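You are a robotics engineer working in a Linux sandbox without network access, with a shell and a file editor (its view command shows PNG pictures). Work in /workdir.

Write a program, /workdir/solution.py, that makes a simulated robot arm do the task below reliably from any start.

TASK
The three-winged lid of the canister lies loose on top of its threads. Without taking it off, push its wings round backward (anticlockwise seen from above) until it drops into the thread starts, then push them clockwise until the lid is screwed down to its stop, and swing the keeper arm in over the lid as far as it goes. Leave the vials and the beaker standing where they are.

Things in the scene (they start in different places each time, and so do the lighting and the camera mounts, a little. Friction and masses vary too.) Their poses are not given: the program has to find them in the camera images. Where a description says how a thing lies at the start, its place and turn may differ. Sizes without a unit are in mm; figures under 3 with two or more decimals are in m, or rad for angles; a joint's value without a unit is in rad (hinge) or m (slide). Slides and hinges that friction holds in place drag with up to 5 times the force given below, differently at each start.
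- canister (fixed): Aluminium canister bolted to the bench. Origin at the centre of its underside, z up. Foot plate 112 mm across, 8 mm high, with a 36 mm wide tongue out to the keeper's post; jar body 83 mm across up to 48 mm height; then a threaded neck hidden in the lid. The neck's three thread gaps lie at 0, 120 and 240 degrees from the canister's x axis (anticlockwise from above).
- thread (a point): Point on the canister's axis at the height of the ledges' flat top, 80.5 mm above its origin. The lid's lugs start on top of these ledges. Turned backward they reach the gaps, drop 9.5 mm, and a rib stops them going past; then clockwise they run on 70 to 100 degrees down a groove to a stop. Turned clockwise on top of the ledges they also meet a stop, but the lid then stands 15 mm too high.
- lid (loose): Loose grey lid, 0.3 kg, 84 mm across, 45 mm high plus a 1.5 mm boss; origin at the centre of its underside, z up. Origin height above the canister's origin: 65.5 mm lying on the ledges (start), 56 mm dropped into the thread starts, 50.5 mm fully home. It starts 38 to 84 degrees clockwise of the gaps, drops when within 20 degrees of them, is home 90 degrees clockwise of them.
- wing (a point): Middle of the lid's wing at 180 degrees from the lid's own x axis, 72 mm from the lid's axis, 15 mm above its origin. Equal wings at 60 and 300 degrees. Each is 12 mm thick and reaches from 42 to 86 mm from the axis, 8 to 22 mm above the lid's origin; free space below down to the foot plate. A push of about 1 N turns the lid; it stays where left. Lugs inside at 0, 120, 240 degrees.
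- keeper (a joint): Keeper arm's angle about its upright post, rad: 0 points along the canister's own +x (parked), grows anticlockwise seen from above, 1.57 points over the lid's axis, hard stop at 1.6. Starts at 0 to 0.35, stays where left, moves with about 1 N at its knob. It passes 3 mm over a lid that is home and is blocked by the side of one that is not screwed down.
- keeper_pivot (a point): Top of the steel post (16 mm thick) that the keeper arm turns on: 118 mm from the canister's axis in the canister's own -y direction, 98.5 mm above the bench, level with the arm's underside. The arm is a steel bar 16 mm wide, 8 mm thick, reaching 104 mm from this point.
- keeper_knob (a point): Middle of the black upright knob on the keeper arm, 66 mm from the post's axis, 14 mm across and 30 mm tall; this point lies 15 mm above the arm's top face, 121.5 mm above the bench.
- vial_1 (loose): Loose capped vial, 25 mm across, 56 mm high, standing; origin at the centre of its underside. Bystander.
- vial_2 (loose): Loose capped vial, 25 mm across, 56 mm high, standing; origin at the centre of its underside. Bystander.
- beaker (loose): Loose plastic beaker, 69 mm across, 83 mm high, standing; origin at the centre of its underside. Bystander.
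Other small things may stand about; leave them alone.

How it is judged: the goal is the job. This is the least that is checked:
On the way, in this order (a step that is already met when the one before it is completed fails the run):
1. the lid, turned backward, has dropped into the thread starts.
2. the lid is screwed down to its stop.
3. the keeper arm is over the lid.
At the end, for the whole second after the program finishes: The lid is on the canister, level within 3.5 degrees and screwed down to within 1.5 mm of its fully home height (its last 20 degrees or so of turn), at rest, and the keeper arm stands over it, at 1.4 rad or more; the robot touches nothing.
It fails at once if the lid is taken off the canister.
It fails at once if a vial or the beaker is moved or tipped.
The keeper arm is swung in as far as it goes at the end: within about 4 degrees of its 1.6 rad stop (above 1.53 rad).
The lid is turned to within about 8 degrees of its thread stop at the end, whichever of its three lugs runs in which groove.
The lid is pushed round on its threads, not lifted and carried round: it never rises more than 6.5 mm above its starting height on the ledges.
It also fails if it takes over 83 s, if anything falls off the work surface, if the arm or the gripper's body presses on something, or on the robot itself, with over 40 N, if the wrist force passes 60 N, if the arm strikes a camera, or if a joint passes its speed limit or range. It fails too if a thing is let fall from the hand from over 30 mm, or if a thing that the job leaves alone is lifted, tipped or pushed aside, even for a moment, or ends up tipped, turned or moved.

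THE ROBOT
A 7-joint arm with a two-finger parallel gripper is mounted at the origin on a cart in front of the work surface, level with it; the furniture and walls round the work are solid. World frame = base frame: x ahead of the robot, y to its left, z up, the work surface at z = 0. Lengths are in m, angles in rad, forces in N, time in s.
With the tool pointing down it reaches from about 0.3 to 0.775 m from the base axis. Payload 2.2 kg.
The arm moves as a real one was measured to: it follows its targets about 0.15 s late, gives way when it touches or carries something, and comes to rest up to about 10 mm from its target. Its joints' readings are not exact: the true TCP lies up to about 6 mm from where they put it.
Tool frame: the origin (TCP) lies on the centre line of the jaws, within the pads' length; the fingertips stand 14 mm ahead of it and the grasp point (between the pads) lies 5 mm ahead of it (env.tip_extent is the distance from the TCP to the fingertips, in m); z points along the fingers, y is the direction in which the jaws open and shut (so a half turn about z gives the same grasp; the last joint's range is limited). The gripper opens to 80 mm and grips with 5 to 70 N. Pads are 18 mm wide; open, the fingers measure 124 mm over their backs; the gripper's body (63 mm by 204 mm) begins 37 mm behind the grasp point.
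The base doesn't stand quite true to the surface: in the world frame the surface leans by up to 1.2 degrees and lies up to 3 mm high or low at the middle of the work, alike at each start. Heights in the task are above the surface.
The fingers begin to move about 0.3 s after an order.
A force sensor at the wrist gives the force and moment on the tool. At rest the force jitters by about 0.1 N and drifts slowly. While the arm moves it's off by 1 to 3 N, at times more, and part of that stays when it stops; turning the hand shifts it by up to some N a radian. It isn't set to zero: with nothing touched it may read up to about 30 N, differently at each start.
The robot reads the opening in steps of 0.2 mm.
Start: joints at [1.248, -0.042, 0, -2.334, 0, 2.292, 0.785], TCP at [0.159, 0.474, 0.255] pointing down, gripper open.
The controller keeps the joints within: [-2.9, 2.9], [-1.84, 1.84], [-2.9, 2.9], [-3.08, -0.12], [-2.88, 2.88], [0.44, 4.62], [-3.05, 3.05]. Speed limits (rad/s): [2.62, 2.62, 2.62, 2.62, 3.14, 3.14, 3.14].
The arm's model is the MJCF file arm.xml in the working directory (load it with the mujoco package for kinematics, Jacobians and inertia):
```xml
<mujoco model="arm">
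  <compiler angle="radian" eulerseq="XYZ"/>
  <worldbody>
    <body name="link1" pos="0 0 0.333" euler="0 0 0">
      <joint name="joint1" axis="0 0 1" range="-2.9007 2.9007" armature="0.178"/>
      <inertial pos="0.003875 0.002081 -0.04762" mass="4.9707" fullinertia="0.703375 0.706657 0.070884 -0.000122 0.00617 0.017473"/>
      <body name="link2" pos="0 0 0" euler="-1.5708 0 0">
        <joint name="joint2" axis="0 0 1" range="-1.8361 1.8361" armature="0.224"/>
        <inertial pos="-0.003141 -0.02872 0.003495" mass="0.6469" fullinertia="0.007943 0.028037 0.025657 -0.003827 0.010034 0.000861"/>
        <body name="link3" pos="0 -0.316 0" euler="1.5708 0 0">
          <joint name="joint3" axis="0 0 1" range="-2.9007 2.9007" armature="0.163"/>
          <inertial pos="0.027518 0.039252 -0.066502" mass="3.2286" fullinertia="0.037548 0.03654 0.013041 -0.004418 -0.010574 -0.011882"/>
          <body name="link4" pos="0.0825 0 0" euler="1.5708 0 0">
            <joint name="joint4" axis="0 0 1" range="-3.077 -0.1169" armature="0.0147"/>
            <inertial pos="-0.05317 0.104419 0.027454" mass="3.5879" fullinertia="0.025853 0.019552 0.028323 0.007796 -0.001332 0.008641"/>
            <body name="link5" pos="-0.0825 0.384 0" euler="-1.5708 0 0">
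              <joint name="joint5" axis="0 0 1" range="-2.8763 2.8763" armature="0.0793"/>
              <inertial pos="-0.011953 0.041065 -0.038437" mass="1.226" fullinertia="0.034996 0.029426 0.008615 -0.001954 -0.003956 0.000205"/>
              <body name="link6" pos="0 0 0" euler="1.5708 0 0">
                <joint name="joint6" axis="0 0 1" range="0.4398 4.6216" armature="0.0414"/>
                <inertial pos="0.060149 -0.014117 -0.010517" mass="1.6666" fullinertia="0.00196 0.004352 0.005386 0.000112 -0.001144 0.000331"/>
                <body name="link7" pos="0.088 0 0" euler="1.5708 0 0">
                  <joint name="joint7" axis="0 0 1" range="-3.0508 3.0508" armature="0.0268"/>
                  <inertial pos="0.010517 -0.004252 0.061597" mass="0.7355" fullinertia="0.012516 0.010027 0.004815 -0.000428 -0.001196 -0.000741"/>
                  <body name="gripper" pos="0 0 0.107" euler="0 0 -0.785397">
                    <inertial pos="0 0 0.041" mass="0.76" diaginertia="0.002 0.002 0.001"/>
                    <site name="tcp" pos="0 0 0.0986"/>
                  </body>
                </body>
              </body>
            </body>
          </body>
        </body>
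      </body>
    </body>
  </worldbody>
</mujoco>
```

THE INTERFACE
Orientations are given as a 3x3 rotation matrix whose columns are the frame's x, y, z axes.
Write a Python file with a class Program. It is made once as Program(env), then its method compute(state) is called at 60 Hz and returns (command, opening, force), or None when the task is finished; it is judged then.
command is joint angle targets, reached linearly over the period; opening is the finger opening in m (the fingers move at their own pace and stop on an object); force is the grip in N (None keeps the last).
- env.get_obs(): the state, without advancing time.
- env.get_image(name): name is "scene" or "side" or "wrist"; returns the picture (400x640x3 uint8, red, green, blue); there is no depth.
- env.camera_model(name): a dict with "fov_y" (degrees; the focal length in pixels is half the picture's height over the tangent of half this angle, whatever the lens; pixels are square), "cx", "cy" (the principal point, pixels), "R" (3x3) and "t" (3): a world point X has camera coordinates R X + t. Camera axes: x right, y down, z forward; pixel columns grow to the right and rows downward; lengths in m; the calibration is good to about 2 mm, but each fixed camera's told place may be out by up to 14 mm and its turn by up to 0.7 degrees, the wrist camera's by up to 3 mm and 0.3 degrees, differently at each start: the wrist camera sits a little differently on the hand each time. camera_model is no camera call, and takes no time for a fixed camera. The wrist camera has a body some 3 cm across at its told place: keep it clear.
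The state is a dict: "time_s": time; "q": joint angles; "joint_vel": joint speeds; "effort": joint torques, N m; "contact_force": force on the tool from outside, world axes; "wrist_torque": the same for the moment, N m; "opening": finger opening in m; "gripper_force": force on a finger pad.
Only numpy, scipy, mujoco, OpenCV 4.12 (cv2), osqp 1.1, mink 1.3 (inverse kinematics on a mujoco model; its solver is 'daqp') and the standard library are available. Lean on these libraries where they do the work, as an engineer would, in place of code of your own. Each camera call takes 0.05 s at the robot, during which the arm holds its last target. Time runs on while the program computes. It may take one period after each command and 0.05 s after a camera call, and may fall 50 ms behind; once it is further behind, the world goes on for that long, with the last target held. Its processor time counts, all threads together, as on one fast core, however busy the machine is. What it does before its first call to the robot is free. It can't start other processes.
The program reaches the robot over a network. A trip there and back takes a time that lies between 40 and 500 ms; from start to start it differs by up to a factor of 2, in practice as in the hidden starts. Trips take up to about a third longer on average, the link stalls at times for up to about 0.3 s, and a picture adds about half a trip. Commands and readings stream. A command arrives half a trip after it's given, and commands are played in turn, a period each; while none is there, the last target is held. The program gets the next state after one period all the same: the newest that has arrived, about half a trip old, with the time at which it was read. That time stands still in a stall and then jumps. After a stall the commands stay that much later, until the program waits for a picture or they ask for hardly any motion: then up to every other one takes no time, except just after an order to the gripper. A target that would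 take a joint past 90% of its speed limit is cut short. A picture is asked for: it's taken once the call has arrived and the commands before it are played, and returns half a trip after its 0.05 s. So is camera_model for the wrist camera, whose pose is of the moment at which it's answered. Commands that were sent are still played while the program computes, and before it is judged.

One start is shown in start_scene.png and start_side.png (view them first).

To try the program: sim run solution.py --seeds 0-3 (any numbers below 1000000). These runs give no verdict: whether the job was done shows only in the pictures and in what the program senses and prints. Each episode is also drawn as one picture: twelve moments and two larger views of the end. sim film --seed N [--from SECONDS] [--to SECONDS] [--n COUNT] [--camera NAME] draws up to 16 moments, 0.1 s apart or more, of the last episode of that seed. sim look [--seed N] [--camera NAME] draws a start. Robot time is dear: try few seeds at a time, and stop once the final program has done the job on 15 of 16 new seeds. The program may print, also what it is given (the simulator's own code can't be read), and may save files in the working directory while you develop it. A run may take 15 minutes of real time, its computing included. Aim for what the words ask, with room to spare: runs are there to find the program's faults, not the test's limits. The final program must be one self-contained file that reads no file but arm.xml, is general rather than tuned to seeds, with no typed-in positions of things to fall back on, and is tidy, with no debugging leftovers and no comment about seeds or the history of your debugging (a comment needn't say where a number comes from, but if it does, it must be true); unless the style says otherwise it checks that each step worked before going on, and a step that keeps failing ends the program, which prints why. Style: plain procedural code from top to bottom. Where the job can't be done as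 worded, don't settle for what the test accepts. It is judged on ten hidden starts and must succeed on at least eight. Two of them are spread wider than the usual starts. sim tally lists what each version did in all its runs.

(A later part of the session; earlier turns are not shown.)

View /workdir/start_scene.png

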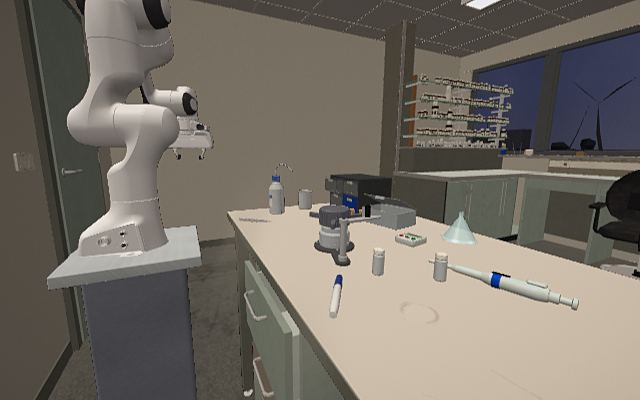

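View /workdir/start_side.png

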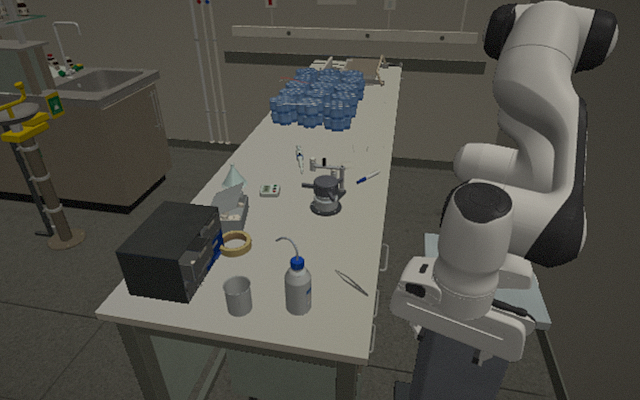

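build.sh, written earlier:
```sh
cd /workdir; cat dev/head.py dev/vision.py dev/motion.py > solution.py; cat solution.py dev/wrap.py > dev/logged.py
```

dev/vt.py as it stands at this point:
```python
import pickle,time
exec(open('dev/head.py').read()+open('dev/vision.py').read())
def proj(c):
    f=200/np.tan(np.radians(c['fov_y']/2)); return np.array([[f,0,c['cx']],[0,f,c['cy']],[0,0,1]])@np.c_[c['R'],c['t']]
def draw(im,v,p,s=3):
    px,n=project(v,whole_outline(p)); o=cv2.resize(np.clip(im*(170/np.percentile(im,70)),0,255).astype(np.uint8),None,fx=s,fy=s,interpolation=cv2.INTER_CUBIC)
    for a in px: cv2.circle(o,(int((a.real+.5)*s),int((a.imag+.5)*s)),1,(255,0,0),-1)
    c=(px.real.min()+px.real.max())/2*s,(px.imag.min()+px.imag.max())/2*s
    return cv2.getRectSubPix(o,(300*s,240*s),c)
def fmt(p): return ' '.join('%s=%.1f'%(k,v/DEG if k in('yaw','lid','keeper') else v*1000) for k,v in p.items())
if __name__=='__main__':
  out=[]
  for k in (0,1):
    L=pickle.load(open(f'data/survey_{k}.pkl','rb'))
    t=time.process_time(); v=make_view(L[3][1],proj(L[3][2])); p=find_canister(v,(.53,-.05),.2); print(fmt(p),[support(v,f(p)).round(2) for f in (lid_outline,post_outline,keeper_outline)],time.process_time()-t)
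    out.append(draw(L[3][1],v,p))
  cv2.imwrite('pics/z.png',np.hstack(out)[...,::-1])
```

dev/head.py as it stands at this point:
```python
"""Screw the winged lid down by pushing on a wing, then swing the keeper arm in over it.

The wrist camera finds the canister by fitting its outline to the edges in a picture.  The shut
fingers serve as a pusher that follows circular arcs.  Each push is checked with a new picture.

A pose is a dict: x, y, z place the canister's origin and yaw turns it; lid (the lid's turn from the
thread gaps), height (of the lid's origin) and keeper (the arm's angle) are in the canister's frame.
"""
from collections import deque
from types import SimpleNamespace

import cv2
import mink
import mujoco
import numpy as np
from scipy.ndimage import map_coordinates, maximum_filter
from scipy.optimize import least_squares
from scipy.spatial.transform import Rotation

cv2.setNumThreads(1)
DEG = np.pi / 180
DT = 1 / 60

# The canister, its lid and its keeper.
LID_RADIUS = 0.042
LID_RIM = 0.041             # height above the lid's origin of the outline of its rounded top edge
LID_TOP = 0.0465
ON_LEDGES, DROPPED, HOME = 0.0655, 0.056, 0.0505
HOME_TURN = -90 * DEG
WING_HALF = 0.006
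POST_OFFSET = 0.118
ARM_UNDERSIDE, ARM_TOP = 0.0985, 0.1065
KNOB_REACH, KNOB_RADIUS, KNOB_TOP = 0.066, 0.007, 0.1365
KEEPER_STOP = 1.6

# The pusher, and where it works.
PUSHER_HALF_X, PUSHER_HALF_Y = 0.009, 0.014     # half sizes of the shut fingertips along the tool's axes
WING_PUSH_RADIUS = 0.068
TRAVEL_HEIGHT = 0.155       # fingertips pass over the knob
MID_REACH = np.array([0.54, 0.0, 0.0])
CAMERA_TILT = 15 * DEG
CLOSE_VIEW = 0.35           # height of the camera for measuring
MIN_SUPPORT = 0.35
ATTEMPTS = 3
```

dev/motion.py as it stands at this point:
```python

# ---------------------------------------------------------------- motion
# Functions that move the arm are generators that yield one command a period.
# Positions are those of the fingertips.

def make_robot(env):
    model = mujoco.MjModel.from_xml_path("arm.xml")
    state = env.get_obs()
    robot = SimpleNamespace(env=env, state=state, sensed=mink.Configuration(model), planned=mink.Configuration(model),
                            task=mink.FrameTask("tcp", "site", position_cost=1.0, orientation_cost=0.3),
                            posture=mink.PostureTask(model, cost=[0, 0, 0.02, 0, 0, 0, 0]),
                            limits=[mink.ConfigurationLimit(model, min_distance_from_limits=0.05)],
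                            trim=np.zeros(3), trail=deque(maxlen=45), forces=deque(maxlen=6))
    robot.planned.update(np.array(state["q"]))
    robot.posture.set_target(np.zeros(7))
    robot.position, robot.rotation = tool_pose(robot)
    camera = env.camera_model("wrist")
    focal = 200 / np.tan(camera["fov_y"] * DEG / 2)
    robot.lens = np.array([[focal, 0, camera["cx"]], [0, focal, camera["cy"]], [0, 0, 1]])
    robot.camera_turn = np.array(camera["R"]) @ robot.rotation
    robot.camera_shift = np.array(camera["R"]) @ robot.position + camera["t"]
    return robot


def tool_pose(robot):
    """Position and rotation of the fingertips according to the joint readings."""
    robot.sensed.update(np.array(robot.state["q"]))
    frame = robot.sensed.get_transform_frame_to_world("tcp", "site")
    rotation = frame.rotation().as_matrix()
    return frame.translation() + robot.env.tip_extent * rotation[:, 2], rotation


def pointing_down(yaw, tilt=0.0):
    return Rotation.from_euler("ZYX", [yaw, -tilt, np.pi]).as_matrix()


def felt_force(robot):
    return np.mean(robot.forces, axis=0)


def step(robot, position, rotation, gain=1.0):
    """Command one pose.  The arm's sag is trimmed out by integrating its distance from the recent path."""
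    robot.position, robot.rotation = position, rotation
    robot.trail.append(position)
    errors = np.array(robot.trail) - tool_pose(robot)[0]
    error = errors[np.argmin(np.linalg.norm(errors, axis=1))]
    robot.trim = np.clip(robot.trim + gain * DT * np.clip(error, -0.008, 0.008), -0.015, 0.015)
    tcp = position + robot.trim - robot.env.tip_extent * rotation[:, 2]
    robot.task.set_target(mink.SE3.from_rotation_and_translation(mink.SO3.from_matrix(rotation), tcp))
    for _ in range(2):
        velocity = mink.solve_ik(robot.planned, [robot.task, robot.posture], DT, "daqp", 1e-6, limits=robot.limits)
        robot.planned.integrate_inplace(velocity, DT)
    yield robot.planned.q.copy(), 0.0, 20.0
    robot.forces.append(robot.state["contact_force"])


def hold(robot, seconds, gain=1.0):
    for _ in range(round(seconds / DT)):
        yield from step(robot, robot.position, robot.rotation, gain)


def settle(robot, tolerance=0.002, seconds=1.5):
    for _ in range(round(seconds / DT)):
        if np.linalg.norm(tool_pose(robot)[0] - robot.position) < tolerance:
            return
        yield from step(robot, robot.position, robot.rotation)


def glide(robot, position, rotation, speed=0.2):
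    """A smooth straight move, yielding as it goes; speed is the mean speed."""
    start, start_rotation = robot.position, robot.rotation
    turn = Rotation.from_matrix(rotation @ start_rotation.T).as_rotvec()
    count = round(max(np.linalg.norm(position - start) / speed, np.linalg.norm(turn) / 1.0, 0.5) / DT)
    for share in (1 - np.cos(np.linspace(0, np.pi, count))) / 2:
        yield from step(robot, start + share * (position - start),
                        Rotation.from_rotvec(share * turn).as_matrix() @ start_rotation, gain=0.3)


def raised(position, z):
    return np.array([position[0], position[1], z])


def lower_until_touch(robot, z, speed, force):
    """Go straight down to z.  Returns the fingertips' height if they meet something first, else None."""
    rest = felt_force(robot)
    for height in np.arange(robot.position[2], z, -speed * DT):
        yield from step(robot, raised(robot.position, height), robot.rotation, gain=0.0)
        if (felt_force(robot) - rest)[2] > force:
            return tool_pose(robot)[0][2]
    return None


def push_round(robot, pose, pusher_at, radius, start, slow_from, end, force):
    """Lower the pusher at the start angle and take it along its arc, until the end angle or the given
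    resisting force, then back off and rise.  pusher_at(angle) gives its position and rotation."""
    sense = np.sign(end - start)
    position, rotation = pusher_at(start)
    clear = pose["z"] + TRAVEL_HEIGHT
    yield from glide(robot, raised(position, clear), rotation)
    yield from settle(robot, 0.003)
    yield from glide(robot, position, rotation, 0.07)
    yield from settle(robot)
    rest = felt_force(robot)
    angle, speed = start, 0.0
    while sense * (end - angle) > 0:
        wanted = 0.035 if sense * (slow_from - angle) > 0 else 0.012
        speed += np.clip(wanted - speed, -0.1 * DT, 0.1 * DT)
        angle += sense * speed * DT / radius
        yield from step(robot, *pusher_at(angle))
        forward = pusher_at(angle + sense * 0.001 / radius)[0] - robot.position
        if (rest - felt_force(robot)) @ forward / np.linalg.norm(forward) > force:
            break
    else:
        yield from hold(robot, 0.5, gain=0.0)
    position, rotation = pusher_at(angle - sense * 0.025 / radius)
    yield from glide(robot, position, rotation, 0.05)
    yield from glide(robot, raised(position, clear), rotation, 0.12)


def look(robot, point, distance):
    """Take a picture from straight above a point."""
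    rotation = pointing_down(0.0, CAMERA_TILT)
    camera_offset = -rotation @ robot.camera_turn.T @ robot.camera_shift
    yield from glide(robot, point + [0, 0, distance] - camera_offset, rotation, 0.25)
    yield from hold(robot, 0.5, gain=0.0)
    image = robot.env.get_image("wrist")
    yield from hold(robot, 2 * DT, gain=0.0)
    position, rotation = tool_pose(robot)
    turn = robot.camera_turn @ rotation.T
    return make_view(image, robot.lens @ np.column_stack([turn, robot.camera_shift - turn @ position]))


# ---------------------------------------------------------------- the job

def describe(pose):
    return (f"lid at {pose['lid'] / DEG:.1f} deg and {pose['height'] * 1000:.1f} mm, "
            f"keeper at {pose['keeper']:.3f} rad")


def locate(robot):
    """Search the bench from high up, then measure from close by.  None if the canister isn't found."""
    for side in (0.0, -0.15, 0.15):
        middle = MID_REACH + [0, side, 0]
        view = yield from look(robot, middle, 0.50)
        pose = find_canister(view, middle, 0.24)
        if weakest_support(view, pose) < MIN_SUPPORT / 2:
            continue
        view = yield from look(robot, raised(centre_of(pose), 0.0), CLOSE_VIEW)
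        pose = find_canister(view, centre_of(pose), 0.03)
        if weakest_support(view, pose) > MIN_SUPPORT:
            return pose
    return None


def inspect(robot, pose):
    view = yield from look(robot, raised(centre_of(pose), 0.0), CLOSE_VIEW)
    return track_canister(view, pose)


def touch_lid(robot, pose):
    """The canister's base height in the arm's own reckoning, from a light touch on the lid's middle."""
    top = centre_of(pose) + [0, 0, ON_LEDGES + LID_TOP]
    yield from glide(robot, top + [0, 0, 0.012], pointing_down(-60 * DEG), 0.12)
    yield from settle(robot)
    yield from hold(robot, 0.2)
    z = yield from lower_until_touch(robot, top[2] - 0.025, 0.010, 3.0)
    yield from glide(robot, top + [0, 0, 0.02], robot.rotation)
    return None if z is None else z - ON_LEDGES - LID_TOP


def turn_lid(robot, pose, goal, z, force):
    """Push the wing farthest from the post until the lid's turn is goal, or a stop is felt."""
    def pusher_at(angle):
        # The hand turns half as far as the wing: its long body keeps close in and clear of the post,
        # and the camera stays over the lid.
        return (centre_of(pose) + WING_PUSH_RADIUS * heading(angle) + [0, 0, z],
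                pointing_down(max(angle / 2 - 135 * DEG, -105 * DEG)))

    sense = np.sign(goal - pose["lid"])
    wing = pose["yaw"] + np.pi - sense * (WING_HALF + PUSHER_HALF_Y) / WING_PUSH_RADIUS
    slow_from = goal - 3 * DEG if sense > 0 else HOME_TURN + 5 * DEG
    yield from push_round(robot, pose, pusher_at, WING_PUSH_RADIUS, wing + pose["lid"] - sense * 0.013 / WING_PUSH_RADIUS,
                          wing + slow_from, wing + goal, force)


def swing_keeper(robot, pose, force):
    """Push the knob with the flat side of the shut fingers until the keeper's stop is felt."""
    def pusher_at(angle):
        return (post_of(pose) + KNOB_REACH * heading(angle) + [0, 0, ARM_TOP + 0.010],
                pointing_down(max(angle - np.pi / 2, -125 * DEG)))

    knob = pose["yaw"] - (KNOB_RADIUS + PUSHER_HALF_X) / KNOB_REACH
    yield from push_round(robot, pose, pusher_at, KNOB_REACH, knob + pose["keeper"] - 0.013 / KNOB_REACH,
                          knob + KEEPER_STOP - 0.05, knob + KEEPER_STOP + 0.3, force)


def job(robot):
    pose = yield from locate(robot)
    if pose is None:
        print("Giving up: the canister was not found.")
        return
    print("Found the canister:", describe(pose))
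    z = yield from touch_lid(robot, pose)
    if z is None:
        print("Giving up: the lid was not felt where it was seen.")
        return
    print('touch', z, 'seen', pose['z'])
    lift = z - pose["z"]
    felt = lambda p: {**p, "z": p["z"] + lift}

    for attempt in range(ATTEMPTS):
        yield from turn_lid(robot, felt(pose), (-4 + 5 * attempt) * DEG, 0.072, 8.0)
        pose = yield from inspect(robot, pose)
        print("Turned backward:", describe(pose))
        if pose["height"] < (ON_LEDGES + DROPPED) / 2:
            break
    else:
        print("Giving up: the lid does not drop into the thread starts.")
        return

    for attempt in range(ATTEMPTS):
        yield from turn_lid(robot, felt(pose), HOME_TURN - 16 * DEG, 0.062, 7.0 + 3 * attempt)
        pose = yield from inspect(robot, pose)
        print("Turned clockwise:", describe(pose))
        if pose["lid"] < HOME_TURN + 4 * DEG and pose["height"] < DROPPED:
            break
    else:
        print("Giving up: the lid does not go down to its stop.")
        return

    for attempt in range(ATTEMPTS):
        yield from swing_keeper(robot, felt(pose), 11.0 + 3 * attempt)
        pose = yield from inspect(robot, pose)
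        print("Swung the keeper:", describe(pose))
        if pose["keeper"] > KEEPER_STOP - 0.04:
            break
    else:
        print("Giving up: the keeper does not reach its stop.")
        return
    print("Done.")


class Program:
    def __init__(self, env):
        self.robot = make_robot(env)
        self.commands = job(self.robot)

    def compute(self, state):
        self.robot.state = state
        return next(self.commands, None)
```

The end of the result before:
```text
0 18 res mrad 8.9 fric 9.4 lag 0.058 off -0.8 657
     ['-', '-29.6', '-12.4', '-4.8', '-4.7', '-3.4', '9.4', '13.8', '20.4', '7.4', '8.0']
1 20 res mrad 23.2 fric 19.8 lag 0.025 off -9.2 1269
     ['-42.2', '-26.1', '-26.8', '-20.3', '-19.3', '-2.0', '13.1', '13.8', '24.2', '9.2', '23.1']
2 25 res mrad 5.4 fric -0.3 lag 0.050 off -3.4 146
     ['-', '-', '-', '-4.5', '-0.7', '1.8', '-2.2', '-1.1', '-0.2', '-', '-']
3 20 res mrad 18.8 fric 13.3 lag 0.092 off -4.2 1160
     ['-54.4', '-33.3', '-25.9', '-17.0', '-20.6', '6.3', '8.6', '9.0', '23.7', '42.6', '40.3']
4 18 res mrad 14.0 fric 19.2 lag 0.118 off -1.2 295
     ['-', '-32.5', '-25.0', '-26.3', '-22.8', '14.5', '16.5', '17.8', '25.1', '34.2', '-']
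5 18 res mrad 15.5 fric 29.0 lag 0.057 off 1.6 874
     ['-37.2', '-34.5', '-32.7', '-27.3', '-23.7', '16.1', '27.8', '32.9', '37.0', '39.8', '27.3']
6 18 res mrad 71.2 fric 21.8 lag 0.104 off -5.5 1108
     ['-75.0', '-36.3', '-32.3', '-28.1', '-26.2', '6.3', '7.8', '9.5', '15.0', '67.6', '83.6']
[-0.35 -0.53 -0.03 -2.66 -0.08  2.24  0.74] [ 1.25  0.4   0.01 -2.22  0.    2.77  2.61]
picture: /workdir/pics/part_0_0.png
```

```bash
cd /workdir; mkdir -p data/looks; time (for s in $(seq 0 119); do f=$(sim look --seed $s --camera side | cut -d' ' -f2); mv $f data/looks/$s.png; done)
cat > dev/dist.py <<'E'
import sys; sys.path.insert(0,'dev')
from vt import *
L=pickle.load(open('data/survey_0.pkl','rb')); P=proj(L[1][2])
def feat(im):
    g=np.log(cv2.cvtColor(im,cv2.COLOR_BGR2GRAY).astype(np.float32)+10); g=cv2.GaussianBlur(g,(0,0),1)
    return np.hypot(cv2.Sobel(g,5,1,0),cv2.Sobel(g,5,0,1))
ref=cv2.imread('data/looks/0.png'); fr=feat(ref)
pts=[(291,290),(231,247),(266,194),(235,182),(296,160),(345,285),(228,212)]
res=[];ims=[]
for s in range(120):
    im=cv2.imread(f'data/looks/{s}.png'); f=feat(im); dst=[]
    m=cv2.matchTemplate(f[120:370,130:420],fr[165:325,195:305],cv2.TM_CCOEFF_NORMED); o=np.array(cv2.minMaxLoc(m)[3])+[130-195,120-165]
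    for x,y in pts:
        X,Y=x+o[0],y+o[1]; m=cv2.matchTemplate(f[Y-22:Y+22,X-22:X+22],fr[y-14:y+14,x-14:x+14],cv2.TM_CCOEFF_NORMED); l=cv2.minMaxLoc(m)[3]; dst.append((X+l[0]-8,Y+l[1]-8))
    A,_=cv2.estimateAffine2D(np.float32(dst),np.float32(pts),ransacReprojThreshold=2)
    w=cv2.warpAffine(im,A,(640,400)); hg=w[166:172,352:362].mean()<0.35*np.median(w[205:225,345:365])
    v=make_view(w,P); best=None
    # lid top: dark blob plus whole outline
    xs,ys=np.meshgrid(np.arange(.38,.66,.004),np.arange(-.33,.12,.006)); G=np.stack([xs,ys,0*xs],-1)
    O=np.concatenate([arc(0,.042,.108,16),arc(0,.056,.004,16)[2:8]*[1,-1,1]])
    sc=support(v,G[:,:,None,None]+O); idx=np.argsort(-sc.ravel())[:25]; c=[]
    for i in idx:
        p=dict(x=xs.ravel()[i],y=ys.ravel()[i],z=0,yaw=0,lid=-1,height=ON_LEDGES,keeper=.17)
        p=scan(v,p,'yaw',np.arange(-70,40,3)*DEG,lambda p:np.concatenate([post_outline(p),keeper_outline(p)]))
        p=scan(v,p,'lid',np.arange(-90,-30,4)*DEG,lid_outline); c.append((support(v,whole_outline(p))+sc.ravel()[i],p))
    q,p=max(c,key=lambda a:a[0]); res.append((s,p['x'],p['y'],p['yaw']/DEG,hg,q,np.hypot(p['x']-.375,p['y']+.325)))
R=np.array(res); np.set_printoptions(suppress=True,precision=3); np.save('data/dist.npy',R)
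print(R[:2]); print(R[np.argsort(R[:,6])][:45]); print(np.percentile(R[:,1:4],[0,3,10,50,90,97,100],axis=0)); print(R[np.argsort(-R[:,2])][:8])
E
python dev/dist.py
```

```text
[[  0.      0.504  -0.012 -28.      1.      1.189   0.339]
 [  1.      0.468   0.054   2.      1.      0.957   0.39 ]]
[[ 43.      0.424  -0.252  23.      0.      0.946   0.088]
 [ 38.      0.44   -0.216  23.      0.      1.13    0.127]
 [ 72.      0.436  -0.192  -1.      0.      1.065   0.146]
 [ 63.      0.476  -0.216  26.      0.      1.055   0.149]
 [ 32.      0.424  -0.18   -7.      0.      1.065   0.153]
 [ 35.      0.44   -0.186  26.      0.      0.986   0.153]
 [ 75.      0.488  -0.21   26.      0.      1.123   0.161]
 [103.      0.484  -0.204  26.      0.      1.067   0.163]
 [117.      0.52   -0.234 -10.      0.      1.013   0.171]
 [ 10.      0.5    -0.186 -22.      0.      1.148   0.187]
 [110.      0.464  -0.156  29.      0.      1.012   0.191]
 [106.      0.532  -0.204  26.      1.      0.984   0.198]
 [  6.      0.532  -0.198  -7.      1.      1.09    0.202]
 [ 67.      0.528  -0.186 -10.      1.      1.051   0.207]
 [ 59.      0.464  -0.138  -7.      0.      1.109   0.207]
 [ 36.      0.448  -0.126  -4.      0.      1.153   0.212]
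 [114.      0.48   -0.138  32.      1.      1.002   0.214]
 [ 27.      0.548  -0.192 -10.      0.      1.151   0.218]
 [ 56.      0.508  -0.15   23.      1.      1.047   0.22 ]
 [102.      0.508  -0.15  -31.      0.      1.067   0.22 ]
 [ 60.      0.5    -0.144  35.      1.      1.056   0.22 ]
 [ 33.      0.492  -0.138 -16.      0.      1.129   0.221]
 [ 25.      0.532  -0.162  26.      0.      0.844   0.226]
 [ 11.      0.528  -0.156 -28.      0.      1.081   0.228]
 [ 77.      0.424  -0.102 -10.      0.      1.018   0.228]
 [115.      0.532  -0.156  32.      1.      1.04    0.231]
 [ 49.      0.476  -0.114  29.      0.      1.048   0.234]
 [ 42.      0.468  -0.108  23.      1.      1.17    0.236]
 [ 98.      0.444  -0.096  -7.      0.      1.174   0.239]
 [ 46.      0.54   -0.15   26.      1.      1.1     0.241]
 [ 18.      0.428  -0.09  -25.      0.      1.284   0.241]
 [ 74.      0.544  -0.15   29.      1.      0.965   0.243]
 [ 62.      0.512  -0.12  -13.      1.      1.211   0.247]
 [ 45.      0.512  -0.12   26.      1.      1.031   0.247]
 [ 89.      0.536  -0.138 -28.      1.      1.221   0.247]
 [ 83.      0.496  -0.108 -10.      1.      1.127   0.248]
 [113.      0.496  -0.108   5.      1.      1.108   0.248]
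 [ 34.      0.54   -0.138  29.      1.      1.112   0.249]
 [ 92.      0.492  -0.102  26.      1.      1.146   0.252]
 [ 51.      0.524  -0.12   -4.      0.      1.187   0.253]
 [104.      0.536  -0.126 -22.      1.      1.193   0.256]
 [ 30.      0.524  -0.114  23.      1.      1.001   0.258]
 [118.      0.508  -0.102   2.      1.      1.088   0.26 ]
 [ 84.      0.488  -0.09   23.      1.      1.092   0.261]
 [119.      0.5    -0.096  23.      1.      1.059   0.261]]
[[  0.424  -0.252 -52.   ]
 [  0.428  -0.213 -28.   ]
 [  0.452  -0.186 -25.   ]
 [  0.516  -0.072  -1.   ]
 [  0.572   0.018  32.   ]
 [  0.592   0.057  35.   ]
 [  0.6     0.09   38.   ]]
[[ 23.      0.516   0.09   38.      1.      0.902   0.438]
 [ 78.      0.516   0.066  35.      1.      0.922   0.416]
 [ 87.      0.572   0.06   -1.      1.      1.101   0.432]
 [ 97.      0.492   0.06   -7.      1.      1.023   0.402]
 [  1.      0.468   0.054   2.      1.      0.957   0.39 ]
 [ 69.      0.524   0.048  -4.      1.      1.141   0.402]
 [105.      0.46    0.042   2.      1.      1.064   0.377]
 [109.      0.572   0.03  -10.      1.      1.115   0.406]]

real	6m53.175s
user	0m4.753s
sys	0m1.093s
```

```bash
cd /workdir; python - <<'E'
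import cv2,numpy as np
R=np.load('data/dist.npy'); print(np.sort(R[:,3]).round())
S=[106,6,67,114,56,60,42,43,23,78,97,105]+[int(R[np.argmin(R[:,3]),0]),int(R[np.argmax(R[:,1]),0]),38]
ims=[cv2.putText(cv2.resize(cv2.imread(f'data/looks/{s}.png')[130:330,190:400],None,fx=1.8,fy=1.8,interpolation=cv2.INTER_CUBIC),str(s),(5,25),0,.8,(0,255,255),2) for s in S]
cv2.imwrite('pics/m.png',np.vstack([np.hstack(ims[i:i+5]) for i in range(0,15,5)]))
E
```

View /workdir/pics/m.png

```text
[-52. -31. -31. -28. -28. -28. -28. -28. -25. -25. -25. -25. -25. -25.
 -25. -25. -22. -22. -22. -22. -22. -19. -19. -16. -16. -16. -13. -13.
 -13. -13. -13. -10. -10. -10. -10. -10. -10. -10. -10. -10. -10.  -7.
  -7.  -7.  -7.  -7.  -7.  -7.  -7.  -7.  -4.  -4.  -4.  -4.  -4.  -4.
  -4.  -1.  -1.  -1.  -1.  -1.  -1.   2.   2.   2.   2.   2.   2.   2.
   5.   5.   8.   8.  23.  23.  23.  23.  23.  23.  23.  23.  23.  26.
  26.  26.  26.  26.  26.  26.  26.  26.  26.  26.  26.  26.  29.  29.
  29.  29.  29.  29.  29.  29.  32.  32.  32.  32.  32.  32.  32.  32.
  32.  32.  35.  35.  35.  38.  38.  38.]
```

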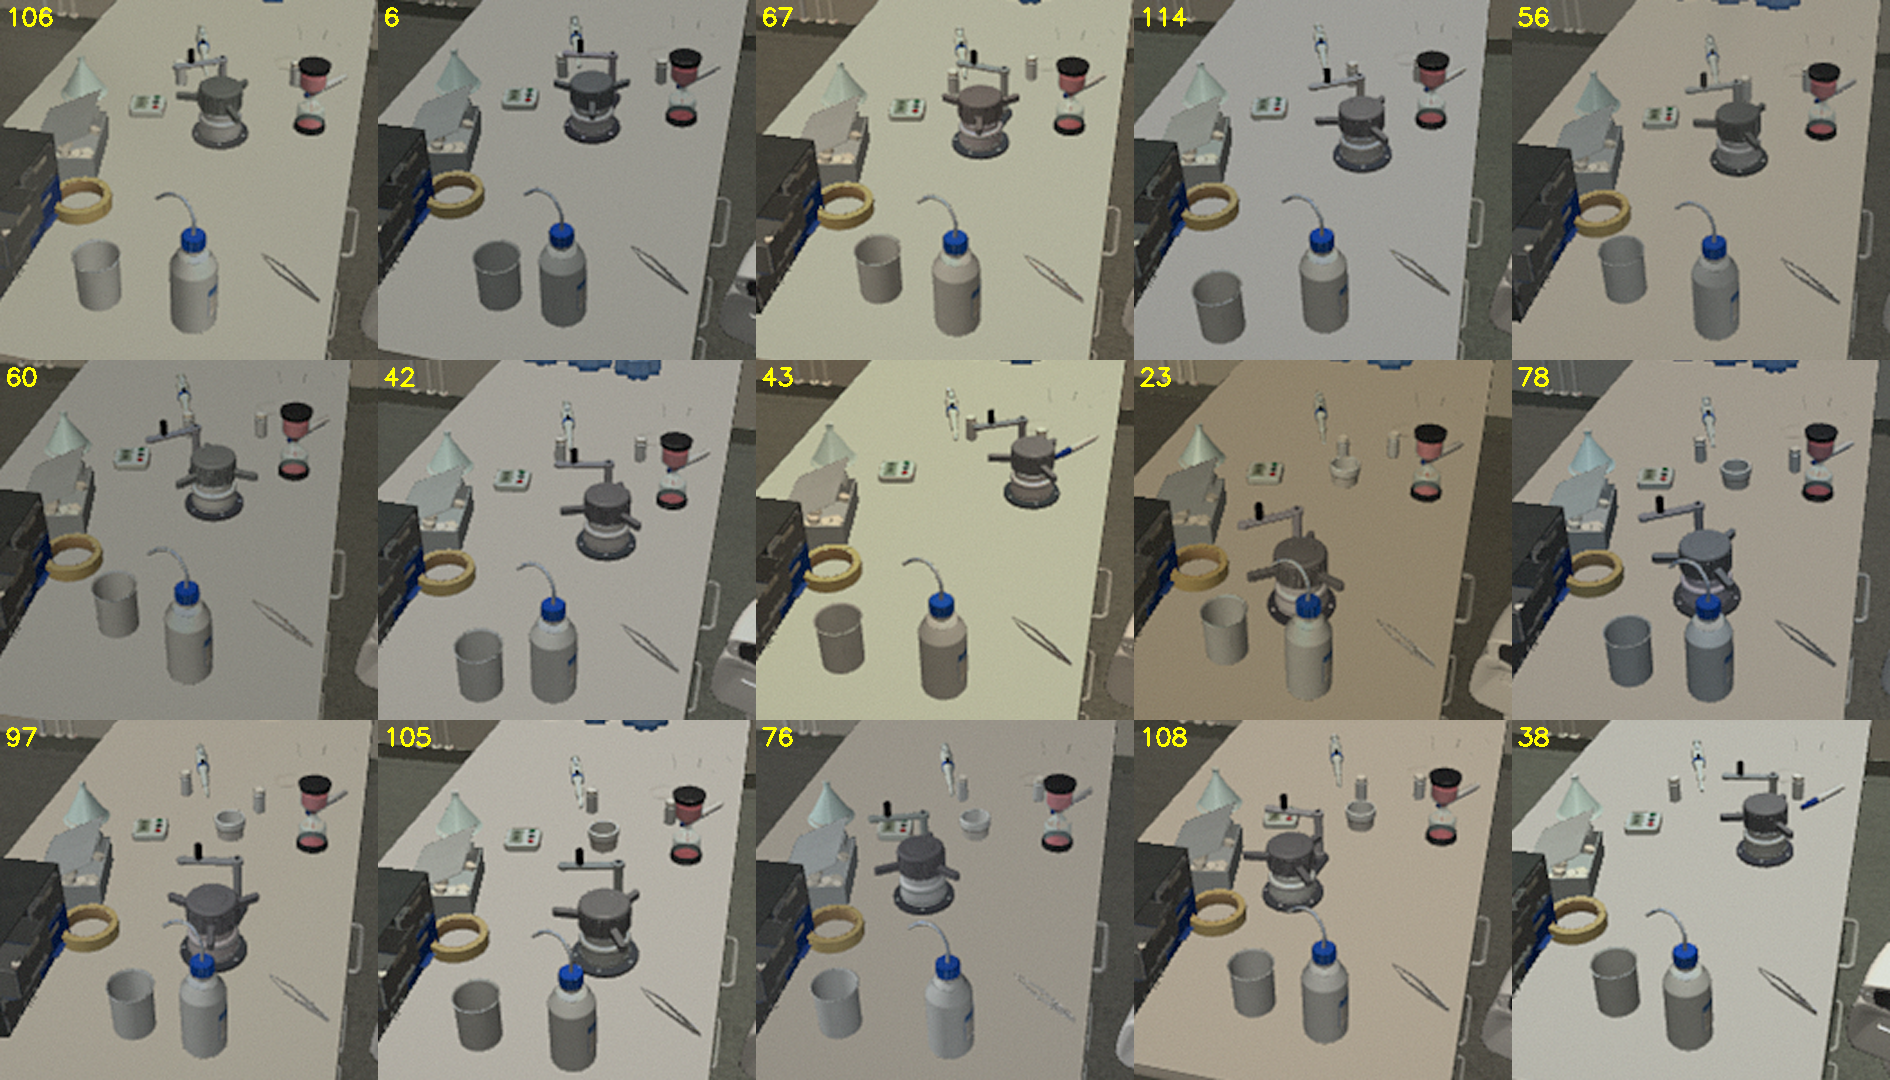

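```bash
cd /workdir; python - <<'E'
import pickle,cv2,numpy as np
L=pickle.load(open('data/run_0.pkl','rb')); S=pickle.load(open('data/survey_0.pkl','rb'))
up=lambda im:cv2.resize(np.clip(im*1.4,0,255).astype(np.uint8),None,fx=2,fy=2,interpolation=cv2.INTER_CUBIC)
cv2.imwrite('pics/z.png',np.vstack([up(L['views'][0][0]),np.hstack([up(S[0][1][140:300,220:540]),up(S[1][1][160:320,100:420])])])[...,::-1])
E
```

View /workdir/pics/z.png

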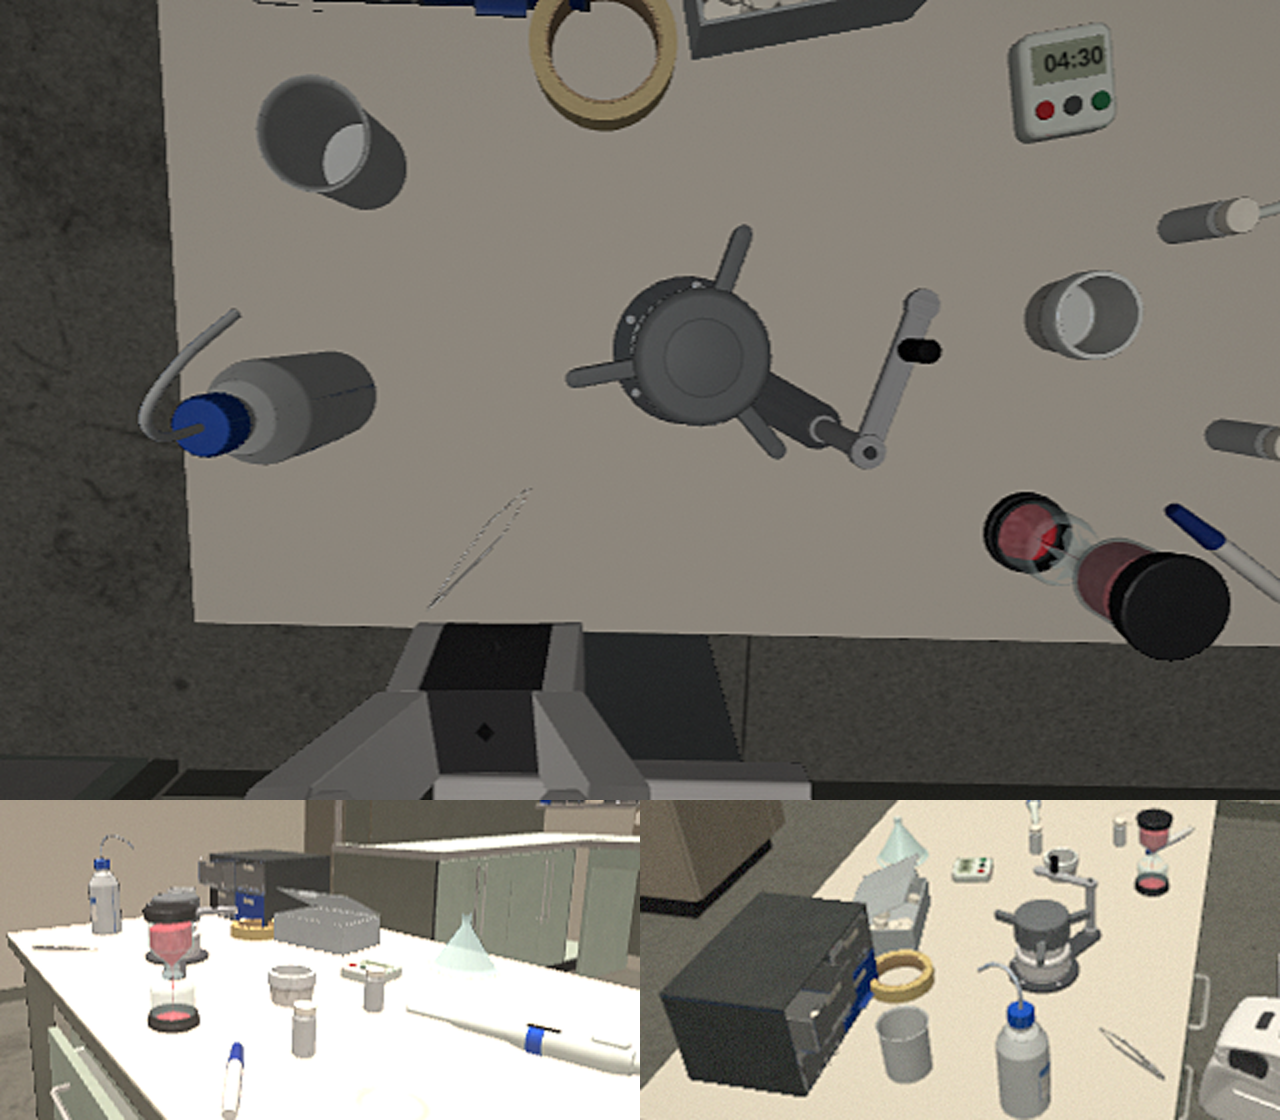

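```bash
cd /workdir; cat > dev/clear.py <<'E'
import pickle,numpy as np
L=pickle.load(open('data/run_0.pkl','rb')); P=L['views'][0][1]
def pl(u,v,z): A=np.c_[P[:,:2],-np.array([u,v,1.])]; return np.linalg.solve(A,-P[:,2]*z-P[:,3])[:2].round(3)
print('hg base',pl(513,266,.008),[(z,pl(585,303,z)) for z in(.13,.14,.15,.16)],pl(585,276,.15))
print('bottle',[(z,pl(103,213,z)) for z in (.14,.15,.16)],pl(167,197,0),'tip',pl(118,157,.17),'box',pl(347,28,0),pl(250,5,.03))
R=np.load('data/dist.npy'); R[:,1]+=.012; R[:,2]-=.033; R=R[R[:,3]>-40]
def sd(p,c,b,hx=.0315,hy=.102,r=.012):
    d=np.array(p)-c; x=abs(d@[np.cos(b),np.sin(b)])-hx+r; y=abs(d@[-np.sin(b),np.cos(b)])-hy+r
    return np.hypot(max(x,0),max(y,0))+min(max(x,y),0)-r
pols={'half':lambda a,s:max((a+s)/2+45,75),
 'tan cap175':lambda a,s:max(min(a,175)+s,75),
 'tan cap180':lambda a,s:max(min(a,180)+s,75),
 'lead20':lambda a,s:max(min(a-20,178)+s,75),
 'lead30':lambda a,s:max(min(a-30,178)+s,75)}
for n,f in pols.items():
    out=[]
    for s,x,y,psi,hg,*_ in R:
        c0=np.array([x,y]); h=lambda a:np.array([np.cos(np.radians(a)),np.sin(np.radians(a))]); m=np.ones(6)
        for a in range(62,209,4):
            c=c0+.068*h(a+psi); b=np.radians(f(a,psi)); post=c0+.118*h(psi-90)
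            cam=c-.084*h(np.degrees(b))+.025*h(np.degrees(b)+90)
            m=np.minimum(m,[sd((.373,-.333),c,b)-.033 if hg else 1,sd((.47,.235),c,b)-.033,sd((.535,.195),c,b)-.004,sd(post,c,b)-.011,min(sd((.73,yy),c,b) for yy in np.arange(.02,.26,.02)),np.linalg.norm(cam-post-.066*h(psi+20))-.03])
        out.append(m)
    out=np.sort(np.array(out),0); print(n,'hourglass bottle spout post box cam-knob'); print((out[[0,1,3,8]]*1e3).round())
E
python dev/clear.py
```

```text
hg base [ 0.376 -0.326] [(0.13, array([ 0.37 , -0.338])), (0.14, array([ 0.375, -0.329])), (0.15, array([ 0.379, -0.32 ])), (0.16, array([ 0.384, -0.311]))] [ 0.412 -0.316]
bottle [(0.14, array([0.474, 0.233])), (0.15, array([0.476, 0.227])), (0.16, array([0.478, 0.221]))] [0.477 0.224] tip [0.537 0.195] box [ 0.731 -0.049] [0.745 0.087]
half hourglass bottle spout post box cam-knob
[[ -5.  50.  25.  41.  -2.  23.]
 [ -4.  63.  48.  41.   1.  23.]
 [  2.  74.  51.  43.   3.  23.]
 [ 30. 101.  83.  45.  18.  24.]]
tan cap175 hourglass bottle spout post box cam-knob
[[16. 17. -3. 26.  1. 23.]
 [21. 40. 21. 26.  3. 23.]
 [31. 44. 34. 26.  7. 23.]
 [48. 82. 63. 26. 18. 23.]]
tan cap180 hourglass bottle spout post box cam-knob
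[[22. 17. -3. 19.  1. 26.]
 [26. 40. 21. 19.  3. 26.]
 [31. 44. 34. 19.  7. 26.]
 [48. 82. 63. 19. 18. 26.]]
lead20 hourglass bottle spout post box cam-knob
[[10. 35. 16. 22.  1. 25.]
 [14. 55. 39. 22.  3. 25.]
 [17. 59. 48. 22.  9. 25.]
 [46. 86. 81. 22. 18. 25.]]
lead30 hourglass bottle spout post box cam-knob
[[ 5. 31. 26. 25.  1. 24.]
 [ 7. 53. 46. 25.  3. 24.]
 [11. 60. 59. 25.  9. 24.]
 [42. 89. 91. 25. 18. 24.]]
```

```bash
cd /workdir; python - <<'E'
s=open('dev/head.py').read()
a=s.index('# The pusher, and')
s=s[:a]+'''# The pusher, and where it works.  Heights are the fingertips', above the canister's origin.
PUSHER_HALF_X, PUSHER_HALF_Y = 0.009, 0.016     # how far the shut fingertips reach along the tool's axes
WING_REACH = 0.068          # radius at which a wing is pushed
START_GAP = 0.014           # room left between the pusher and what it is about to push
BACKWARD_HEIGHT = 0.073     # beside the wing, with the gripper's body above the lid
CLOCKWISE_HEIGHT = 0.062
KNOB_HEIGHT = 0.117
TRAVEL_HEIGHT = 0.155       # above the knob
JOINT_SLACK = np.array([6, 14, 6, 12, 16, 22, 14]) * 1e-3    # how far friction leaves a joint behind its target

# Looking.
SEARCH_POINTS = [(0.53, -0.1), (0.53, 0.1), (0.53, -0.3)]    # overlapping views that cover the bench within reach
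SEARCH_HEIGHT, CLOSE_HEIGHT = 0.50, 0.35                     # of the camera
HAND_TILT = 15 * DEG        # turns the slanting wrist camera nearly straight down
MIN_SUPPORT = 0.4

ATTEMPTS = 3

'''
open('dev/head.py','w').write(s)

s=open('dev/motion.py').read()
s=s.replace("trim=np.zeros(3), trail","trim=np.zeros(3), drag=np.zeros(7), view_shift=np.zeros(3),\n                            trail")
s=s.replace('''    """Command one pose.  The arm's sag is trimmed out by integrating its distance from the recent path."""''',
'''    """Command one pose.  Each joint's target leads by its slack, the way it last moved; what error is
    left is trimmed out by integrating the distance from the recent path, which ignores mere lateness."""''')
s=s.replace('''    for _ in range(2):
        velocity''','''    before = robot.planned.q
    for _ in range(2):
        velocity''')
s=s.replace('''    yield robot.planned.q.copy(), 0.0, 20.0''','''    robot.drag = np.clip(robot.drag + (robot.planned.q - before) / 0.004, -1, 1)
    yield robot.planned.q + robot.drag * JOINT_SLACK, 0.0, 20.0''')
s=s.replace('''def felt_force''','''def pusher_pose(position, yaw):
    """The hand pointing down, as near to the yaw as the last joint's range allows."""
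    return position, pointing_down(max(yaw, np.arctan2(position[1], position[0]) - 118 * DEG))


def felt_force''')
a=s.index('def push_round'); b=s.index('class Program')
s=s[:a]+'''def push_round(robot, pusher_at, radius, clear, start, slow_from, end, force):
    """Lower the pusher from the clear height at the start angle and take it along its arc, to the end angle
    or until the force resists it, then back off and rise.  pusher_at(angle) gives its position and rotation."""
    sense = np.sign(end - start)
    position, rotation = pusher_at(start)
    yield from glide(robot, at_height(position, clear), rotation)
    yield from settle(robot, 0.003)
    rest = felt_force(robot)
    yield from glide(robot, position, rotation, 0.05)
    yield from settle(robot)
    if np.linalg.norm(felt_force(robot) - rest) > 6.0:
        print("The fingers met something on the way down.")
        yield from glide(robot, at_height(position, clear), rotation, 0.06)
        return

    rest = felt_force(robot)
    angle, speed = start, 0.0
    while sense * (end - angle) > 0:
        slow = sense * (angle - slow_from) > 0
        speed += np.clip((0.010 if slow else 0.030) - speed, -0.1 * DT, 0.1 * DT)
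        angle += sense * speed * DT / radius
        yield from step(robot, *pusher_at(angle), gain=0.3 if slow else 1.0)
        forward = pusher_at(angle + sense * 0.01)[0] - robot.position
        if (rest - felt_force(robot)) @ forward / np.linalg.norm(forward) > force:
            break
    else:
        yield from hold(robot, 0.4, gain=0.0)

    position, rotation = pusher_at(angle - sense * 0.028 / radius)
    yield from glide(robot, position, rotation, 0.04)
    yield from glide(robot, at_height(position, clear), rotation, 0.06)


def look(robot, point, height):
    """Take a picture from straight above a point."""
    rotation = pointing_down(0.0, HAND_TILT)
    camera_offset = -rotation @ robot.camera_turn.T @ robot.camera_shift
    yield from glide(robot, at_height(point, height) - camera_offset, rotation, 0.2)
    yield from hold(robot, 0.6, gain=0.0)
    image = robot.env.get_image("wrist")
    yield from hold(robot, 2 * DT, gain=0.0)
    position, rotation = tool_pose(robot)
    turn = robot.camera_turn @ rotation.T
    shift = robot.camera_shift - turn @ (position + robot.view_shift)
    return make_view(image, robot.lens @ np.column_stack([turn, shift]))


# ---------------------------------------------------------------- the job

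def locate(robot):
    """Search the bench from high up, then measure from close by.  None if the canister isn't found."""
    for point in SEARCH_POINTS:
        view = yield from look(robot, point, SEARCH_HEIGHT)
        pose = find_canister(view, point, 0.24)
        if weakest_support(view, pose) < MIN_SUPPORT / 2:
            continue
        view = yield from look(robot, centre_of(pose), CLOSE_HEIGHT)
        pose = find_canister(view, centre_of(pose), 0.03)
        if weakest_support(view, pose) > MIN_SUPPORT:
            return pose
    return None


def inspect(robot, pose):
    """Measure the pose again, and say whether the picture bears it out."""
    view = yield from look(robot, centre_of(pose), CLOSE_HEIGHT)
    seen = track_canister(view, pose)
    if weakest_support(view, seen) < MIN_SUPPORT:
        print("The picture does not show the canister clearly.")
        return pose, False
    print(f"Lid at {seen['lid'] / DEG:.1f} deg and {seen['height'] * 1000:.1f} mm, keeper at {seen['keeper']:.3f} rad.")
    return seen, True


def touch_lid(robot, pose):
    """Touch the lid's middle lightly.  Returns how much higher it is felt than it was seen, or None."""
    top = centre_of(pose) + [0, 0, ON_LEDGES + LID_TOP]
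    yield from glide(robot, top + [0, 0, 0.012], pointing_down(-60 * DEG), 0.1)
    yield from settle(robot)
    yield from hold(robot, 0.2)
    z = yield from lower_until_touch(robot, top[2] - 0.025, 0.010, 3.0)
    yield from glide(robot, at_height(top, pose["z"] + TRAVEL_HEIGHT), robot.rotation, 0.08)
    return z - top[2] if z is not None and abs(z - top[2]) < 0.009 else None


def turn_lid(robot, pose, height, slow_from, goal, force):
    """Push the wing that is clear of the keeper until the lid's turn is the goal or a stop is felt."""
    def pusher_at(angle):
        # The gripper's long body lies along the arc, with the camera over the lid.  It turns less where
        # its corner would swing far out to the side, and stops turning before it reaches the post.
        outward = angle - np.interp(angle / DEG, [90, 145, 185], [0, 35, 0]) * DEG
        outward = min(outward, pose["yaw"] + 178 * DEG)
        return pusher_pose(centre_of(pose) + WING_REACH * heading(angle) + [0, 0, height], outward - np.pi)

    sense = np.sign(goal - pose["lid"])
    touching = pose["yaw"] + np.pi - sense * (WING_HALF + PUSHER_HALF_Y) / WING_REACH
    start = touching + pose["lid"] - sense * START_GAP / WING_REACH
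    yield from push_round(robot, pusher_at, WING_REACH, pose["z"] + TRAVEL_HEIGHT,
                          start, touching + slow_from, touching + goal, force)


def swing_keeper(robot, pose, force):
    """Push the knob with the flat side of the shut fingers until the keeper's stop is felt."""
    def pusher_at(angle):
        return pusher_pose(post_of(pose) + KNOB_REACH * heading(angle) + [0, 0, KNOB_HEIGHT], angle - 80 * DEG)

    touching = pose["yaw"] - (KNOB_RADIUS + PUSHER_HALF_X) / KNOB_REACH
    start = touching + pose["keeper"] - START_GAP / KNOB_REACH
    yield from push_round(robot, pusher_at, KNOB_REACH, pose["z"] + TRAVEL_HEIGHT,
                          start, touching + KEEPER_STOP - 0.05, touching + KEEPER_STOP + 0.3, force)


def lid_is_home(pose):
    return pose["lid"] < HOME_TURN + 5 * DEG and pose["height"] < DROPPED


def job(robot):
    pose = yield from locate(robot)
    if pose is None:
        print("Giving up: the canister was not found.")
        return

    # The arm and the camera disagree a little about height: go by touch.
    for attempt in range(ATTEMPTS):
        error = yield from touch_lid(robot, pose)
        if error is not None:
            break
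    else:
        print("Giving up: the lid was not felt where it was seen.")
        return
    robot.view_shift[2] = error
    pose["z"] += error

    for attempt in range(ATTEMPTS):
        goal = max(-7 * DEG, pose["lid"] + 7 * DEG)
        yield from turn_lid(robot, pose, BACKWARD_HEIGHT, goal - 3 * DEG, goal, 7.0)
        pose, seen = yield from inspect(robot, pose)
        if seen and pose["lid"] > -22 * DEG and pose["height"] < DROPPED + 0.004:
            break
    else:
        print("Giving up: the lid does not drop into the thread starts.")
        return

    for attempt in range(ATTEMPTS):
        yield from turn_lid(robot, pose, CLOCKWISE_HEIGHT, HOME_TURN + 5 * DEG, HOME_TURN - 16 * DEG, 7.0 + 3 * attempt)
        pose, seen = yield from inspect(robot, pose)
        if seen and lid_is_home(pose):
            break
    else:
        print("Giving up: the lid does not go down to its stop.")
        return

    for attempt in range(ATTEMPTS):
        yield from swing_keeper(robot, pose, 10.0 + 3 * attempt)
        pose, seen = yield from inspect(robot, pose)
        if seen and pose["keeper"] > KEEPER_STOP - 0.04:
            break
    else:
        print("Giving up: the keeper does not reach its stop.")
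        return
    print("Done." if lid_is_home(pose) else "The keeper is in, but the lid no longer looks to be at its stop.")


'''+s[b:]
s=s.replace('raised(','at_height(')
open('dev/motion.py','w').write(s)
s=open('dev/vision.py').read(); open('dev/vision.py','w').write(s.replace('[:6]]','[:8]]'))
E
sh dev/build.sh
cat > dev/sum.py <<'E'
import pickle,sys,numpy as np,itertools
for n in sys.argv[1:]:
    L=pickle.load(open(f'data/run_{n}.pkl','rb')); T=L['ticks']; ref=np.array([k[3] for k in T]); me=np.array([k[6] for k in T]); F=np.array([k[5] for k in T]); F-=F[0]; q=np.array([k[1] for k in T])
    E=np.array([ (lambda d:d[np.argmin(np.linalg.norm(d,axis=1))])(me[i]-ref[max(0,i-70):i+1]) for i in range(len(T))])*1e3
    print('run',n,'z seen %.1f touched %.1f'%(L['poses'][1][1]['z']*1e3,L['poses'][-1][1]['z']*1e3),'q7max %.2f'%q[:,6].max())
    for name in('turn_lid','swing_keeper'):
      for key,g in itertools.groupby(range(len(T)),lambda i:T[i][7].startswith(name)):
        if not key: continue
        g=np.array(list(g)); z0=ref[g,2].min(); low=g[me[g,2]<z0+.022]; p=np.array([i for i in g if T[i][7].endswith('push_round')])
        if not len(p): print('  no push'); continue
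        print('  %-12s t %.1f-%.1f low xy err %.1f  z err push %.1f..%.1f min low %.1f  F med %.1f max %.1f Fz %.1f..%.1f'%(name,T[g[0]][0],T[g[-1]][0],np.hypot(*E[low,:2].T).max(),E[p,2].min(),E[p,2].max(),(me[low,2].min()-z0)*1e3,np.median(np.hypot(*F[p,:2].T)),np.hypot(*F[low,:2].T).max(),F[low,2].min(),F[low,2].max()))
E
sim run dev/logged.py --seeds 0; sim run dev/logged.py --seeds 114; python dev/sum.py 0 1 2
```

```text
seed 0: ran (51.31 s, 0.26 s of it while the program computed)
  peaks (forces smoothed over 0.04 s; joint_speed as a share of its limit): {'wrist_N': 13.22, 'joint_speed': 0.54}
  printed:
      t=4.1 x=515.1 y=-49.6 z=5.2 yaw=-28.6 lid=-50.0 height=65.5 keeper=11.6 [0.81, 0.79, 0.73]
      t=5.9 x=515.8 y=-42.9 z=4.0 yaw=-28.1 lid=-49.9 height=65.5 keeper=10.3 [0.92, 0.8, 0.76]
      t=22.0 x=514.8 y=-43.8 z=3.1 yaw=-27.8 lid=-5.5 height=55.6 keeper=11.2 [0.91, 0.89, 0.77]
    Lid at -5.5 deg and 55.6 mm, keeper at 0.196 rad.
      t=36.7 x=516.5 y=-43.8 z=3.1 yaw=-28.5 lid=-88.4 height=51.8 keeper=11.2 [0.92, 0.86, 0.79]
    Lid at -88.4 deg and 51.8 mm, keeper at 0.195 rad.
      t=49.9 x=516.2 y=-43.4 z=3.1 yaw=-28.1 lid=-88.8 height=53.2 keeper=91.5 [0.83, 0.83, 0.81]
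    Lid at -88.8 deg and 53.2 mm, keeper at 1.597 rad.
    Done.
    log 1
seed 0 drawn, picture: /workdir/pics/film_4_0.png
1 run
seed 114: ran (49.76 s, 0.33 s of it while the program computed)
  peaks (forces smoothed over 0.04 s; joint_speed as a share of its limit): {'wrist_N': 11.84, 'joint_speed': 0.59}
  printed:
      t=4.1 x=495.5 y=-185.3 z=2.2 yaw=11.2 lid=-60.3 height=65.5 keeper=18.0 [0.77, 0.76, 0.66]
      t=6.1 x=495.5 y=-180.4 z=0.5 yaw=11.3 lid=-59.9 height=65.5 keeper=17.6 [0.91, 0.81, 0.67]
      t=22.6 x=496.2 y=-181.2 z=1.8 yaw=11.1 lid=-4.3 height=57.1 keeper=18.5 [0.91, 0.85, 0.66]
    Lid at -4.3 deg and 57.1 mm, keeper at 0.323 rad.
      t=37.9 x=495.7 y=-181.3 z=1.8 yaw=11.4 lid=-88.0 height=52.3 keeper=18.4 [0.92, 0.85, 0.77]
    Lid at -88.0 deg and 52.3 mm, keeper at 0.321 rad.
      t=48.3 x=495.4 y=-181.3 z=1.8 yaw=11.5 lid=-88.1 height=54.0 keeper=90.9 [0.83, 0.81, 0.82]
    Lid at -88.1 deg and 54.0 mm, keeper at 1.587 rad.
    Done.
    log 2
seed 114 drawn, picture: /workdir/pics/film_5_114.png
1 run
run 0 z seen 4.2 touched 4.2 q7max 2.61
  turn_lid     t 9.4-17.6 low xy err 10.1  z err push -6.6..3.0 min low -6.6  F med 1.1 max 1.9 Fz -2.1..1.4
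  turn_lid     t 19.7-29.3 low xy err 12.2  z err push -0.9..2.6 min low -5.9  F med 1.2 max 10.3 Fz -1.5..3.7
  swing_keeper t 31.7-41.2 low xy err 6.6  z err push -4.7..2.1 min low -4.7  F med 3.5 max 14.6 Fz -8.1..3.1
run 1 z seen 3.1 touched 3.1 q7max 2.72
  turn_lid     t 10.8-19.6 low xy err 6.2  z err push -0.6..3.0 min low -2.6  F med 1.1 max 2.0 Fz -1.4..0.9
  turn_lid     t 22.0-34.3 low xy err 9.1  z err push -4.7..1.5 min low -4.7  F med 1.2 max 10.7 Fz -1.2..2.1
  swing_keeper t 36.7-48.3 low xy err 10.3  z err push -1.5..4.9 min low -6.5  F med 3.4 max 13.4 Fz -3.7..2.6
run 2 z seen 1.8 touched 1.8 q7max 2.06
  turn_lid     t 10.9-20.5 low xy err 6.8  z err push -1.8..0.9 min low -1.8  F med 0.5 max 1.4 Fz -1.3..0.8
  turn_lid     t 22.6-35.7 low xy err 7.3  z err push -3.3..1.5 min low -3.3  F med 0.9 max 11.1 Fz -1.3..1.5
  swing_keeper t 37.9-46.7 low xy err 11.5  z err push -1.9..10.7 min low -9.0  F med 4.7 max 11.7 Fz -2.0..5.5
```

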